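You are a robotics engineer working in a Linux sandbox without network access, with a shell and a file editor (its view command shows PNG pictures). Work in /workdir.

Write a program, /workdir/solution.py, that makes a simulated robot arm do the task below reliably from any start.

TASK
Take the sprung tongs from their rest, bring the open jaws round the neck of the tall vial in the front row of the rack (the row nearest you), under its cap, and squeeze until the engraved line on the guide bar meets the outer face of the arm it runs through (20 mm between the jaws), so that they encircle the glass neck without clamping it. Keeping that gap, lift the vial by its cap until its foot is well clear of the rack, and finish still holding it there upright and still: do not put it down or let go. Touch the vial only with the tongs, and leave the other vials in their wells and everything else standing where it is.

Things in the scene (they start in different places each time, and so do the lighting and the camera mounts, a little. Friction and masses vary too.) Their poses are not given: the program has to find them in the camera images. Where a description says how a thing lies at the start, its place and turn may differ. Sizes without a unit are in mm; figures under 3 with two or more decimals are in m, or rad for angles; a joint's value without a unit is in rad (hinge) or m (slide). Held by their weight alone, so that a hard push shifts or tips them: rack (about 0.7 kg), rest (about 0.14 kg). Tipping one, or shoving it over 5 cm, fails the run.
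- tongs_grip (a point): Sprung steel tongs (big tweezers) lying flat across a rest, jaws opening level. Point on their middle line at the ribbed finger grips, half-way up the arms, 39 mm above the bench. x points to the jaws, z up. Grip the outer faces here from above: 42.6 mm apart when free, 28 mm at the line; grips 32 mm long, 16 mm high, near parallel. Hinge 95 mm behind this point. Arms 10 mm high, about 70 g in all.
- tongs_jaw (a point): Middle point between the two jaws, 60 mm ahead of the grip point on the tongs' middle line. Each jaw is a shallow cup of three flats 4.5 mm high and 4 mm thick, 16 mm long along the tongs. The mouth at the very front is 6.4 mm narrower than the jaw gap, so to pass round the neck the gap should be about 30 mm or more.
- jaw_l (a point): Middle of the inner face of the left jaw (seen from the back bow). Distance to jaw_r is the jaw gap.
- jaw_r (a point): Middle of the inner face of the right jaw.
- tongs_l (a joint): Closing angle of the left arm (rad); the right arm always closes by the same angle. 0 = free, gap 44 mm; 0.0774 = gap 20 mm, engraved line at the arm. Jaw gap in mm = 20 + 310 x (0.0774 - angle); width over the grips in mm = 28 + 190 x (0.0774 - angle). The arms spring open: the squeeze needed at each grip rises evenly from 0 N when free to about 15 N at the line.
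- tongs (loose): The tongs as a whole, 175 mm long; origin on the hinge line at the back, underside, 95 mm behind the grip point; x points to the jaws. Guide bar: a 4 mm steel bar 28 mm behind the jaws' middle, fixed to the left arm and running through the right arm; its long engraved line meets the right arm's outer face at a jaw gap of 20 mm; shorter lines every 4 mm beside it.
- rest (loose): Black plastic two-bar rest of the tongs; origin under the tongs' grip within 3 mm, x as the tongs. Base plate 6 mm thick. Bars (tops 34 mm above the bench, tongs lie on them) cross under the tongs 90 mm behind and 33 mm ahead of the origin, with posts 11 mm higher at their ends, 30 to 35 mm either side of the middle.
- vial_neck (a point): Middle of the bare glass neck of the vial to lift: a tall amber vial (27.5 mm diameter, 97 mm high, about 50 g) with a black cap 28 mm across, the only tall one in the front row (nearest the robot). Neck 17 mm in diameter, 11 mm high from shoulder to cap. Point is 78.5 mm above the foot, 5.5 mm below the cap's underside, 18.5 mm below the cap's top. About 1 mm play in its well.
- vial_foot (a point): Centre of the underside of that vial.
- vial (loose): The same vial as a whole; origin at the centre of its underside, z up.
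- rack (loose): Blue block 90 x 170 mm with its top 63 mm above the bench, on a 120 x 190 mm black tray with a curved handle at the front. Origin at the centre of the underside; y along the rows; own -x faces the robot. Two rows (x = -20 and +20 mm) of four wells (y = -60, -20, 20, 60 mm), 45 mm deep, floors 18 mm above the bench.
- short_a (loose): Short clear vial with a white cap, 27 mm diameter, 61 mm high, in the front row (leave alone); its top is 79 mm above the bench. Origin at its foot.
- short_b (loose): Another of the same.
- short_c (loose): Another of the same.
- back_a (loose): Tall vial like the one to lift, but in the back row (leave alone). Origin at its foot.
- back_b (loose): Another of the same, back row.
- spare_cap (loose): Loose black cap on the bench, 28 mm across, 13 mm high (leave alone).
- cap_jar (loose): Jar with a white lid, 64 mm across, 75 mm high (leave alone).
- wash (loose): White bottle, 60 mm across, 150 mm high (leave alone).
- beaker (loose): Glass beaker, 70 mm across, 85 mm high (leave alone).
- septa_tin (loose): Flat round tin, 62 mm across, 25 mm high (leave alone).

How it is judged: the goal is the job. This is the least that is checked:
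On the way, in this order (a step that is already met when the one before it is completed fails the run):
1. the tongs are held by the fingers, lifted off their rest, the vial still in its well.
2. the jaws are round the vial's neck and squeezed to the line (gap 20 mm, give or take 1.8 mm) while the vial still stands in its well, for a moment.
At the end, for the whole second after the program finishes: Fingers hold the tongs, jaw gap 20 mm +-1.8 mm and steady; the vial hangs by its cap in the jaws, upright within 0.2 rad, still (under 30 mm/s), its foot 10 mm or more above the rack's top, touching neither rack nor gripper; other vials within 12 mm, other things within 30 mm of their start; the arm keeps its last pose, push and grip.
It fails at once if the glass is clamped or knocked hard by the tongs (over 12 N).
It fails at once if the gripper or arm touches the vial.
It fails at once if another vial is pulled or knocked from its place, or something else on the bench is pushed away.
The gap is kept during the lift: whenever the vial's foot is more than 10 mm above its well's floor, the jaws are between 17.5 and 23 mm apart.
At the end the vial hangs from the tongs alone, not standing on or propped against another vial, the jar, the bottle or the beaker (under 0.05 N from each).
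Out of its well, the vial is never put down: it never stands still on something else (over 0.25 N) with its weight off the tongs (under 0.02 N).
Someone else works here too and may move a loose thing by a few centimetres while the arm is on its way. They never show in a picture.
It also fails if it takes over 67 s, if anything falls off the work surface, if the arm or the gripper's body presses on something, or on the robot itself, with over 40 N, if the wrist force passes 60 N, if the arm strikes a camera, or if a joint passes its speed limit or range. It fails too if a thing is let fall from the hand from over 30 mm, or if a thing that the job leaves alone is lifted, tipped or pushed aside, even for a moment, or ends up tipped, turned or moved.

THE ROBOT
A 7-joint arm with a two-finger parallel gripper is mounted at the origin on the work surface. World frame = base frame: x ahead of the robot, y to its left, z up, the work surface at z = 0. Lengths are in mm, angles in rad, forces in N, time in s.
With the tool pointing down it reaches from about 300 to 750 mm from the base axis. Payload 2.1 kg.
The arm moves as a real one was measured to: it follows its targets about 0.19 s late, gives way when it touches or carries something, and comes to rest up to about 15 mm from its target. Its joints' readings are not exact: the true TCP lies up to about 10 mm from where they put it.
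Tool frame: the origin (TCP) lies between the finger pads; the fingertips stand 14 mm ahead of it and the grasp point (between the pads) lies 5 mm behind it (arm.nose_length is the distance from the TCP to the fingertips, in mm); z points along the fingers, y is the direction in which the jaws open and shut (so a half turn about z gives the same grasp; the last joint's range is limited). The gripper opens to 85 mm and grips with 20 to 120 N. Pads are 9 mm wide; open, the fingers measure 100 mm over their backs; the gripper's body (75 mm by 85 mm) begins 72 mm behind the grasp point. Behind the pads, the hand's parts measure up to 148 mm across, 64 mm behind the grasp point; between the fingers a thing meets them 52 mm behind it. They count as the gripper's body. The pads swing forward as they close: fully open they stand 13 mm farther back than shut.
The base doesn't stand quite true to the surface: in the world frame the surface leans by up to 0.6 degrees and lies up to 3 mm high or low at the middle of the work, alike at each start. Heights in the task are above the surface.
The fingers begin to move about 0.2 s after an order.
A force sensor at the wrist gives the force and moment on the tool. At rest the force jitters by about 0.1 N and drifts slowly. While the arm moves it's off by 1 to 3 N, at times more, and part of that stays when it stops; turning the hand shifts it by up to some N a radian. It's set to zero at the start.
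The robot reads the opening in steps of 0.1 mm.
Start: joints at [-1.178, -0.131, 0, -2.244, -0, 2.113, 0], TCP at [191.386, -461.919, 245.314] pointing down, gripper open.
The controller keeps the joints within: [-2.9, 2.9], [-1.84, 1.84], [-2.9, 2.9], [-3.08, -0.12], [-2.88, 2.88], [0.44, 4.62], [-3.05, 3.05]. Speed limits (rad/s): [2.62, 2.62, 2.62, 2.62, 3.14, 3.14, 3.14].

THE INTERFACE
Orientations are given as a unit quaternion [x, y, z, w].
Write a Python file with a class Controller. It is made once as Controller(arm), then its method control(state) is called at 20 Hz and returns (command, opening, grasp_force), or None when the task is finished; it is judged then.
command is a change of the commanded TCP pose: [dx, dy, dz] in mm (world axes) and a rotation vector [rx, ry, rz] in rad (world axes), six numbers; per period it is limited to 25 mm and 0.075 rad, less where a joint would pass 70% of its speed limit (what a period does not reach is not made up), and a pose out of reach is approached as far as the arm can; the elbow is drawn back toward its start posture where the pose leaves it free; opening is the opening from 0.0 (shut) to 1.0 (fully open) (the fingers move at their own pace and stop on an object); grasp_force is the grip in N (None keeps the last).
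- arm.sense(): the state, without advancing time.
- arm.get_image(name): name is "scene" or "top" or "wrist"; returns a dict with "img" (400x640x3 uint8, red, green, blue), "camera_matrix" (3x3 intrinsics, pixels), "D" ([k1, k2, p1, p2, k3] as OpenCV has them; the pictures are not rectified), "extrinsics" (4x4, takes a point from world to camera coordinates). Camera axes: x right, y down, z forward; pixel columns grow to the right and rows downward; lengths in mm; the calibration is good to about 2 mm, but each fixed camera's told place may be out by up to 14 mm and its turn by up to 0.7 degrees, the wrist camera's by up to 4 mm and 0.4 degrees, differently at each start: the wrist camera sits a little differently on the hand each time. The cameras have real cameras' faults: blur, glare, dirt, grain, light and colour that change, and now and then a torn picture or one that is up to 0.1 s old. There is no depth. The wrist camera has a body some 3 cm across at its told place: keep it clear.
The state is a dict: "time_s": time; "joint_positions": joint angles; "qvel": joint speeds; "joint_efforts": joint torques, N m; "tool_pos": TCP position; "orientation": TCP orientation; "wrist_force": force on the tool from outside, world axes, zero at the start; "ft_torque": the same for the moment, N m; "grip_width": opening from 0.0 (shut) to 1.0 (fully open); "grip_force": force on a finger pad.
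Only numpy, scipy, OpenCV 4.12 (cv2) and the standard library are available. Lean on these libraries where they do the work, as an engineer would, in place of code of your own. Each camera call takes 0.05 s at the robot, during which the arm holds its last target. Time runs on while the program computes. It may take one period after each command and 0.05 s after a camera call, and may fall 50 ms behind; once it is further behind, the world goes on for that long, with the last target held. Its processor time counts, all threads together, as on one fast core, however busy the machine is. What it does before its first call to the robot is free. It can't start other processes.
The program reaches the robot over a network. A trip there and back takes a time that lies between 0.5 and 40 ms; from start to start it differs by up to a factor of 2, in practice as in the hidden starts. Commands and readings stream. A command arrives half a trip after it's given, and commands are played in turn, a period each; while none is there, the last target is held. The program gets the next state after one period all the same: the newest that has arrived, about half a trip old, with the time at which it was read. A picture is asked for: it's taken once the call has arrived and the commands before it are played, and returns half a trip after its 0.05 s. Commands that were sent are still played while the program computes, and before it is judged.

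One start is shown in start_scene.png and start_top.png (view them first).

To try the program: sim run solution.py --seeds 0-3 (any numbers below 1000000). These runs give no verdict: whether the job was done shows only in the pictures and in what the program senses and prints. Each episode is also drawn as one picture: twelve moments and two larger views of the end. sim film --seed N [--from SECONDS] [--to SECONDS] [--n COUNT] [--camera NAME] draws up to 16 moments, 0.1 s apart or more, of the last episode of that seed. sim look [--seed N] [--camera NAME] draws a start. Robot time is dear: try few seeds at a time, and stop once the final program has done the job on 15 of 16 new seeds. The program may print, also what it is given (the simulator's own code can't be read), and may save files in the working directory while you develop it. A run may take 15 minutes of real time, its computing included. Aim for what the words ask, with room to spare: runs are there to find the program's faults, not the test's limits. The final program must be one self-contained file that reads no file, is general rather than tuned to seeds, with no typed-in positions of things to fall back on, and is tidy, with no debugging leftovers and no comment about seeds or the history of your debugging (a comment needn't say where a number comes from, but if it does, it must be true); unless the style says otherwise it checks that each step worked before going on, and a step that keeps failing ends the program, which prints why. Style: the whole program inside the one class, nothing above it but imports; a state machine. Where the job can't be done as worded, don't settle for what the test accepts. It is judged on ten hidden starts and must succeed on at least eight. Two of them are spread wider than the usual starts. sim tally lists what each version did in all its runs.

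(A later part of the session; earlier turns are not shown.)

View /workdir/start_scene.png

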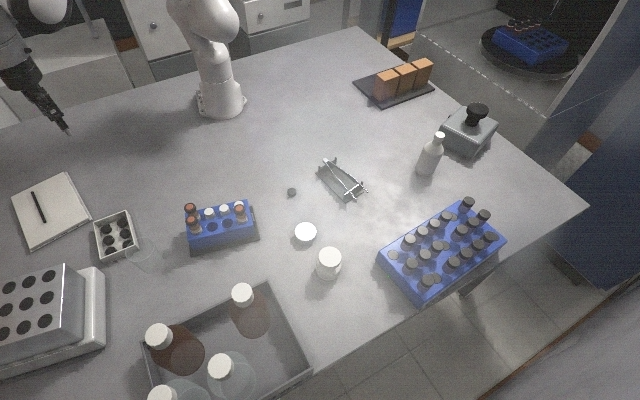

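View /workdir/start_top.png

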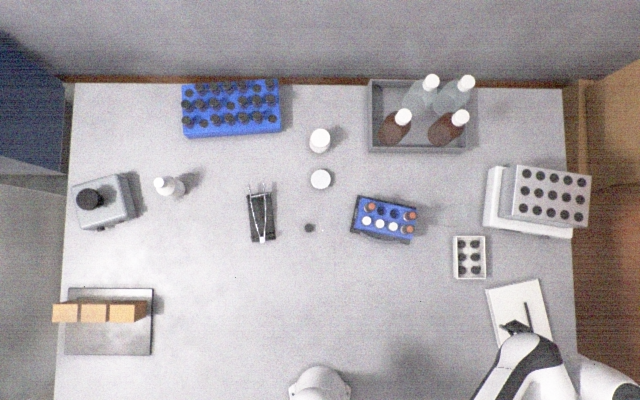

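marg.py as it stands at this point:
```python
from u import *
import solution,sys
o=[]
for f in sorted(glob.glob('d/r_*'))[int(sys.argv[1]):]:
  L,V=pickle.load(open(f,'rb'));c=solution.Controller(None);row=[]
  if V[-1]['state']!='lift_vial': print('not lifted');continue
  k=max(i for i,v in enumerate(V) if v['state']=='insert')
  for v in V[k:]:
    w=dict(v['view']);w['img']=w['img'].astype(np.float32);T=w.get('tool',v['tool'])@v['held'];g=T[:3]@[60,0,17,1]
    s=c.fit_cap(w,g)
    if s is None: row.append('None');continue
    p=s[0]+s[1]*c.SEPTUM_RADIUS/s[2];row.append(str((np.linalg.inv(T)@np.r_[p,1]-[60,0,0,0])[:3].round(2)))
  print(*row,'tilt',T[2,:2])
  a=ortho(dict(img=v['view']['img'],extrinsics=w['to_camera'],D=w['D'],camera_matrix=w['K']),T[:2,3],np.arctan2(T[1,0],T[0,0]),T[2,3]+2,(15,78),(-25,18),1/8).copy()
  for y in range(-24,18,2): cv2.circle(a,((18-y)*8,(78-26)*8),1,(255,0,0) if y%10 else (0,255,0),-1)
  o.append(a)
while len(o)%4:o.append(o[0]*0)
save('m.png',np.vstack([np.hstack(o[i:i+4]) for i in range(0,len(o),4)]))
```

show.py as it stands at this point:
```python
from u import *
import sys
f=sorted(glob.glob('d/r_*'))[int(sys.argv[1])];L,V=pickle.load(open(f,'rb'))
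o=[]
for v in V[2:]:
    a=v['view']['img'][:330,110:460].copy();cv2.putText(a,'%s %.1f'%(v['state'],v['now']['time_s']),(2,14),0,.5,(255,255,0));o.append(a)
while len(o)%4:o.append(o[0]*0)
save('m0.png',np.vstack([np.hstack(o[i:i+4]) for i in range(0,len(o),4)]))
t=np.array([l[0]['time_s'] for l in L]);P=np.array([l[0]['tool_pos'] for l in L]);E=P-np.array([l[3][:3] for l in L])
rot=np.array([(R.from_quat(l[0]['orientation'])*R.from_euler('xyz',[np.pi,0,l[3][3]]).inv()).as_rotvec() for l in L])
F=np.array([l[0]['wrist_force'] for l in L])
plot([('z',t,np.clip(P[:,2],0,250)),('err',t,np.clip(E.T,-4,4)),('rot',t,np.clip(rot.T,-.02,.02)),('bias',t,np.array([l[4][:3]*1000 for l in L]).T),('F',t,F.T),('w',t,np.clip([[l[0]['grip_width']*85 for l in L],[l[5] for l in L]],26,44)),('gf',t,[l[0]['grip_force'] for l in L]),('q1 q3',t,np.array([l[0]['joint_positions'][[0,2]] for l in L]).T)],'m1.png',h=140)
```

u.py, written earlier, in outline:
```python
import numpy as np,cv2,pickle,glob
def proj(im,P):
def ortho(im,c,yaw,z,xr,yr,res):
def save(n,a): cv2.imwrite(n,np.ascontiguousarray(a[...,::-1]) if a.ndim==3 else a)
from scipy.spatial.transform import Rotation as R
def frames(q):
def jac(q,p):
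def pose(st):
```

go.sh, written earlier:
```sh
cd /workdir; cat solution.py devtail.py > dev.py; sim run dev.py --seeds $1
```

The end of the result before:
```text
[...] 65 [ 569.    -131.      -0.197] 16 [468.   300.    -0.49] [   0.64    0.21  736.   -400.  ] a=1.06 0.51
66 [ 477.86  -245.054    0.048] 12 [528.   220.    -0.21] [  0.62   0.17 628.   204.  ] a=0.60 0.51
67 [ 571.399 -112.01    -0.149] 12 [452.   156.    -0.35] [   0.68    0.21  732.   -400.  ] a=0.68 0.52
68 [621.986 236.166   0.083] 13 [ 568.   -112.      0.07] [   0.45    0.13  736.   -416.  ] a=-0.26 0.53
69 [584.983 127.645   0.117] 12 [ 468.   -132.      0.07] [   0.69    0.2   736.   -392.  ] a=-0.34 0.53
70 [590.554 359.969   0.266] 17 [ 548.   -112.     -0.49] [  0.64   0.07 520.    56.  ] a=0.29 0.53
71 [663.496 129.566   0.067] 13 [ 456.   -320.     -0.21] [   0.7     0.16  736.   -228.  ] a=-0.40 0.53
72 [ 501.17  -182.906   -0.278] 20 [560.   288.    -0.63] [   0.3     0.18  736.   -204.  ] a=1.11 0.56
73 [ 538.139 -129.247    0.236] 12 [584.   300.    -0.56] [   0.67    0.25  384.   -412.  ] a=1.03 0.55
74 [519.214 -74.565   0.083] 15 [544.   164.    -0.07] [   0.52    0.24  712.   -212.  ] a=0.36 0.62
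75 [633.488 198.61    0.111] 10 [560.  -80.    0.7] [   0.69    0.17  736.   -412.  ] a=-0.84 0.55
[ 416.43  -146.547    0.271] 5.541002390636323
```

```bash
cd /workdir; sed -i '/self.debug = least/d' solution.py; bash go.sh 2,59,70,72 | cut -c1-170; python3 marg.py -4
```

```text
seed 2: ran (47.44 s, 0.35 s of it while the program computed)
  peaks (forces smoothed over 0.04 s; joint_speed as a share of its limit): {'wrist_N': 3.08, 'joint_speed': 0.4}
  printed:
    0.0 survey w 84.98/85.00 F 0.0 q7 0.000 [0. 0. 0.]
    0.1 find_tongs w 84.98/64.00 F 0.0 q7 -0.000 [ 0.03 -0.   -0.04]
    4.6 hover_tongs w 63.95/64.00 F 0.0 q7 -2.895 [-1.08  0.36  0.33]
      tongs xyzh [ 536.41 -199.28   40.63  -32.21    0.  ] from [ 536.55 -199.6    39.    -32.5 ] 0.0 (np.int64(70), np.int64(74))
      tongs xyzh [ 536.85 -197.66   40.75  -31.95    0.  ] from [ 537.66 -198.03   40.63  -32.21] 0.0 (np.int64(58), np.int64(58))
    13.2 reach_tongs w 63.95/64.00 F 0.0 q7 2.983 [-1.4  -0.19  0.  ]
      tongs xyh [ 537.19 -196.58   40.75  -31.85    0.  ] from [ 536.85 -197.66   40.75  -31.95] 0.0 (np.int64(40), np.int64(40))
    15.6 grasp w 63.95/61.71 F 0.0 q7 2.931 [-1.6   0.04  0.31]
      tongs xyha [ 537.64 -195.74   40.75  -31.16    2.72] from [ 537.19 -196.58   40.75  -31.85] 2.9 (np.int64(26), np.int64(26))
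    17.3 lift_tongs w 37.20/36.80 F 5.8 q7 2.931 [-1.58  0.05  2.28]
      tongs xyha [ 537.64 -195.76   74.55  -30.95    2.7 ] from [ 537.8  -195.78   74.55  -31.09] 2.91 (np.int64(26), np.int64(26))
    19.1 find_vial w 37.18/36.80 F 5.5 q7 2.954 [-1.45  0.05 -0.85]
    26.6 hover_vial w 37.18/36.80 F 5.6 q7 -2.284 [-1.5 -0.5 -1. ]
      cap [559.28 358.76 117.08] zsize 117.08 jawerr [ 28.58 -10.04  59.29]
      cap [559.03 360.17 116.78] zsize 118.07 jawerr [-34.33   7.05  36.03]
      cap [558.48 361.11 116.92] zsize 117.48 jawerr [-28.1    5.18  -0.27]
    33.0 insert w 37.18/36.80 F 5.6 q7 -2.206 [-1.52 -0.21 -0.61]
      cap [558.39 361.02 117.1 ] zsize 117.32 jawerr [-21.42   5.24  -0.01]
      cap [558.24 360.75 117.33] zsize 117.32 jawerr [ 0.03  0.45 -0.14]
    36.9 squeeze w 37.18/36.40 F 5.5 q7 -2.251 [-1.51 -0.25 -0.73]
    40.1 lift_vial w 28.14/27.15 F 15.5 q7 -2.251 [-1.51 -0.22 -0.86]
    46.0 done w 28.14/27.15 F 15.4 q7 -2.253 [-1.43 -0.18 -1.14]
seed 59: ran (41.66 s, 0.61 s of it while the program computed)
  peaks (forces smoothed over 0.04 s; joint_speed as a share of its limit): {'wrist_N': 2.98, 'joint_speed': 0.36}
  printed:
    0.0 survey w 84.98/85.00 F 0.0 q7 -0.000 [0. 0. 0.]
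    0.1 find_tongs w 84.98/64.00 F 0.0 q7 -0.000 [-0.05 -0.01 -0.03]
    5.0 hover_tongs w 63.95/64.00 F 0.0 q7 2.835 [ 0.75 -2.27 -0.05]
      tongs xyzh [585.19 206.2   39.93  67.53   0.  ] from [584.92 207.04  39.    67.5 ] 0.0 (np.int64(70), np.int64(74))
      tongs xyzh [584.93 207.02  39.98  67.65   0.  ] from [585.19 207.45  39.93  67.53] 0.0 (np.int64(56), np.int64(56))
    9.5 reach_tongs w 63.95/64.00 F 0.0 q7 2.816 [ 0.78 -2.32  0.03]
      tongs xyh [584.72 208.17  39.98  67.81   0.  ] from [584.93 207.02  39.98  67.65] 0.0 (np.int64(40), np.int64(40))
    12.0 grasp w 63.95/61.71 F 0.0 q7 2.821 [ 0.92 -2.44  0.26]
      tongs xyha [584.71 208.75  39.98  68.74   2.81] from [584.72 208.17  39.98  67.81] 2.9 (np.int64(27), np.int64(27))
    13.6 lift_tongs w 37.19/36.80 F 5.8 q7 2.821 [ 0.38 -2.57  2.48]
      tongs xyha [584.23 208.61  73.35  68.71   2.84] from [584.19 208.81  73.35  68.62] 2.91 (np.int64(27), np.int64(27))
    15.4 find_vial w 37.18/36.80 F 5.6 q7 2.815 [ 0.71 -2.51 -0.78]
    19.9 hover_vial w 37.18/36.80 F 5.6 q7 2.854 [-0.03 -3.41 -0.49]
      cap [ 371.3  -214.47  114.61] zsize 114.61 jawerr [22.73 -8.1  60.25]
      cap [ 372.   -213.44  115.63] zsize 114.83 jawerr [-35.9    4.25  35.54]
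      cap [ 372.69 -212.5   115.54] zsize 114.97 jawerr [-29.26   1.99  -0.74]
    26.0 insert w 37.18/36.80 F 5.6 q7 2.617 [-0.39 -3.77 -0.89]
      cap [ 372.68 -212.56  115.34] zsize 114.98 jawerr [-22.39   2.36   0.05]
      cap [ 372.54 -212.73  115.16] zsize 114.92 jawerr [-0.31  0.08  0.15]
    31.1 squeeze w 37.18/36.40 F 5.6 q7 2.638 [-0.23 -3.54 -0.76]
    34.3 lift_vial w 28.15/27.15 F 15.5 q7 2.639 [-0.18 -3.45 -0.65]
    40.1 done w 28.14/27.15 F 15.4 q7 2.640 [-0.3  -3.63 -1.31]
seed 70: ran (40.39 s, 0.54 s of it while the program computed)
  peaks (forces smoothed over 0.04 s; joint_speed as a share of its limit): {'wrist_N': 2.61, 'joint_speed': 0.31}
  printed:
    0.0 survey w 84.98/85.00 F 0.0 q7 -0.000 [0. 0. 0.]
    0.1 find_tongs w 84.98/64.00 F 0.0 q7 -0.000 [ 0.06  0.04 -0.02]
    4.9 hover_tongs w 63.95/64.00 F 0.0 q7 -2.893 [ 0.44 -1.42 -0.24]
      tongs xyzh [ 562.19 -158.36   42.34  -48.7     0.  ] from [ 561.82 -157.92   39.    -49.5 ] 0.0 (np.int64(70), np.int64(74))
      tongs xyzh [ 562.4  -157.61   42.98  -48.58    0.  ] from [ 562.19 -157.11   42.34  -48.7 ] 0.0 (np.int64(56), np.int64(56))
    9.1 reach_tongs w 63.95/64.00 F 0.0 q7 -2.854 [ 0.29 -1.48 -0.29]
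      tongs xyh [ 562.61 -156.45   42.98  -48.59    0.  ] from [ 562.4  -157.61   42.98  -48.58] 0.0 (np.int64(39), np.int64(40))
    11.7 grasp w 63.95/61.71 F 0.0 q7 -2.863 [ 0.36 -1.42 -0.1 ]
      tongs xyha [ 562.25 -156.55   42.98  -48.31    2.82] from [ 562.61 -156.45   42.98  -48.59] 2.9 (np.int64(24), np.int64(24))
    13.3 lift_tongs w 37.19/36.80 F 5.6 q7 -2.866 [ 0.38 -1.81  1.64]
      tongs xyha [ 561.4  -157.16   76.69  -48.4     2.81] from [ 561.56 -157.21   76.69  -48.46] 2.91 (np.int64(24), np.int64(24))
    15.2 find_vial w 37.18/36.80 F 5.5 q7 -2.878 [ 0.08 -1.33 -1.08]
    20.2 hover_vial w 37.18/36.80 F 5.5 q7 -2.811 [ 0.58 -1.09 -0.91]
      cap [575.1  273.04 118.22] zsize 118.22 jawerr [25.61  2.35 57.42]
      cap [574.93 274.07 118.37] zsize 118.72 jawerr [-34.58 -10.93  36.09]
      cap [574.43 274.94 118.44] zsize 118.77 jawerr [-27.23  -7.63   0.03]
    26.1 insert w 37.18/36.80 F 5.5 q7 -2.865 [ 0.47 -1.12 -0.59]
      cap [574.4  274.88 118.41] zsize 118.29 jawerr [-21.26  -5.51  -0.14]
      cap [574.34 274.65 118.51] zsize 118.35 jawerr [ 0.03  0.54 -0.08]
    30.0 squeeze w 37.18/36.40 F 5.5 q7 -2.872 [ 0.25 -1.22 -0.81]
    33.1 lift_vial w 28.13/27.16 F 15.1 q7 -2.873 [ 0.48 -1.17 -0.88]
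    38.9 done w 28.13/27.16 F 15.1 q7 -2.893 [ 0.86 -1.27 -1.35]
seed 72: ran (44.18 s, 0.38 s of it while the program computed)
  peaks (forces smoothed over 0.04 s; joint_speed as a share of its limit): {'wrist_N': 2.32, 'joint_speed': 0.23}
  printed:
    0.0 survey w 84.98/85.00 F 0.0 q7 -0.000 [0. 0. 0.]
    0.1 find_tongs w 84.98/64.00 F 0.0 q7 -0.000 [ 0.15 -0.02 -0.04]
    5.7 hover_tongs w 63.95/64.00 F 0.0 q7 -2.035 [-1.5   0.05  0.45]
      tongs xyzh [618.7  267.7   42.89 -62.73   0.  ] from [618.12 268.75  39.   -63.  ] 0.0 (np.int64(70), np.int64(74))
      tongs xyzh [617.96 268.45  43.48 -62.53   0.  ] from [618.7  268.95  42.89 -62.73] 0.0 (np.int64(56), np.int64(56))
    10.0 reach_tongs w 63.95/64.00 F 0.0 q7 -2.061 [-1.28 -0.13  0.09]
      tongs xyh [617.03 269.42  43.48 -62.32   0.  ] from [617.96 268.45  43.48 -62.53] 0.0 (np.int64(40), np.int64(40))
    12.7 grasp w 63.95/61.71 F 0.0 q7 -2.092 [-1.37 -0.13  0.46]
      tongs xyha [617.47 270.2   43.48 -62.61   2.79] from [617.03 269.42  43.48 -62.32] 2.9 (np.int64(24), np.int64(24))
    14.3 lift_tongs w 37.19/36.80 F 5.7 q7 -2.093 [-1.81 -0.22  1.74]
      tongs xyha [617.67 270.57  76.78 -62.51   2.75] from [617.78 270.55  76.78 -62.63] 2.91 (np.int64(20), np.int64(24))
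    16.1 find_vial w 37.18/36.80 F 5.5 q7 -2.095 [-1.28 -0.2  -0.36]
    20.0 hover_vial w 37.18/36.80 F 5.5 q7 -2.873 [-1.45 -0.4  -0.42]
      cap [ 521.09 -166.64  121.9 ] zsize 121.90 jawerr [ 21.23 -14.49  53.83]
      cap [ 521.53 -165.06  121.79] zsize 121.37 jawerr [-32.94  16.35  36.18]
      cap [ 521.64 -164.09  121.71] zsize 121.24 jawerr [-25.49  14.13  -0.7 ]
    25.1 insert w 37.18/36.80 F 5.5 q7 -2.924 [-1.47 -0.23 -0.49]
      cap [ 521.63 -163.99  121.42] zsize 120.00 jawerr [-20.06   8.58   0.08]
      cap [ 521.44 -164.49  121.45] zsize 121.26 jawerr [-0.12 -0.9   0.04]
      cap [ 521.45 -164.58  121.32] zsize 120.61 jawerr [0.57 1.43 0.15]
      cap [ 521.45 -164.55  121.24] zsize 120.78 jawerr [0.47 1.11 0.22]
      cap [ 521.44 -164.53  121.17] zsize 120.72 jawerr [0.35 0.69 0.28]
    33.8 squeeze w 37.18/36.40 F 5.5 q7 -2.940 [-1.15 -0.32 -0.36]
    36.9 lift_vial w 28.12/27.17 F 14.9 q7 -2.940 [-1.5   0.   -0.37]
    42.7 done w 28.12/27.17 F 14.8 q7 -2.940 [-1.44 -0.28 -0.76]
seed 2 drawn, picture: /workdir/pics/film_11_2.png
seed 59 drawn, picture: /workdir/pics/film_11_59.png
seed 70 drawn, picture: /workdir/pics/film_11_70.png
seed 72 drawn, picture: /workdir/pics/film_11_72.png
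4 run
[-0.16 -0.47 18.42] [-0.16 -0.07 18.42] [ 0.07  0.24 14.52] [ 0.08  0.31 14.15] tilt [ 0.002 -0.   ]
[ 0.28  0.05 18.11] [ 0.19 -0.1  18.12] [-1.    1.09 16.32] [ 1.83  1.43 13.22] tilt [0.001 0.004]
[-0.03 -0.71 17.8 ] [-0.01 -0.08 17.99] [ 0.08 -0.15 16.76] [ 0.32  0.01 16.42] tilt [0.    0.001]
[ 0.08 -0.41 18.59] [-0.04 -0.24 18.59] [ 0.49  0.59 15.01] [ 0.49  0.66 14.62] tilt [0.001 0.002]
```

View /workdir/m.png

```bash
cd /workdir; python3 show.py -4; cp m1.png m2.png; python3 show.py -3; python3 -c "
from u import *
L,V=pickle.load(open(sorted(glob.glob('d/r_*'))[-4],'rb'));print(max(abs(l[0]['joint_positions'][6]) for l in L))"
```

View /workdir/m0.png

View /workdir/m1.png

View /workdir/m2.png

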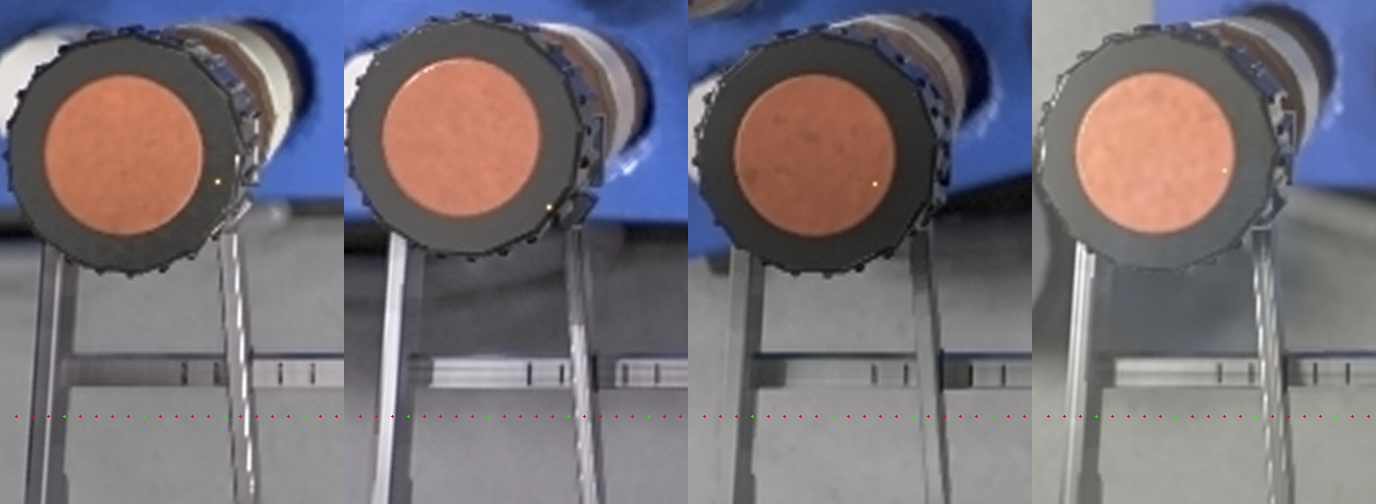

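```text
2.9045038372218643
```

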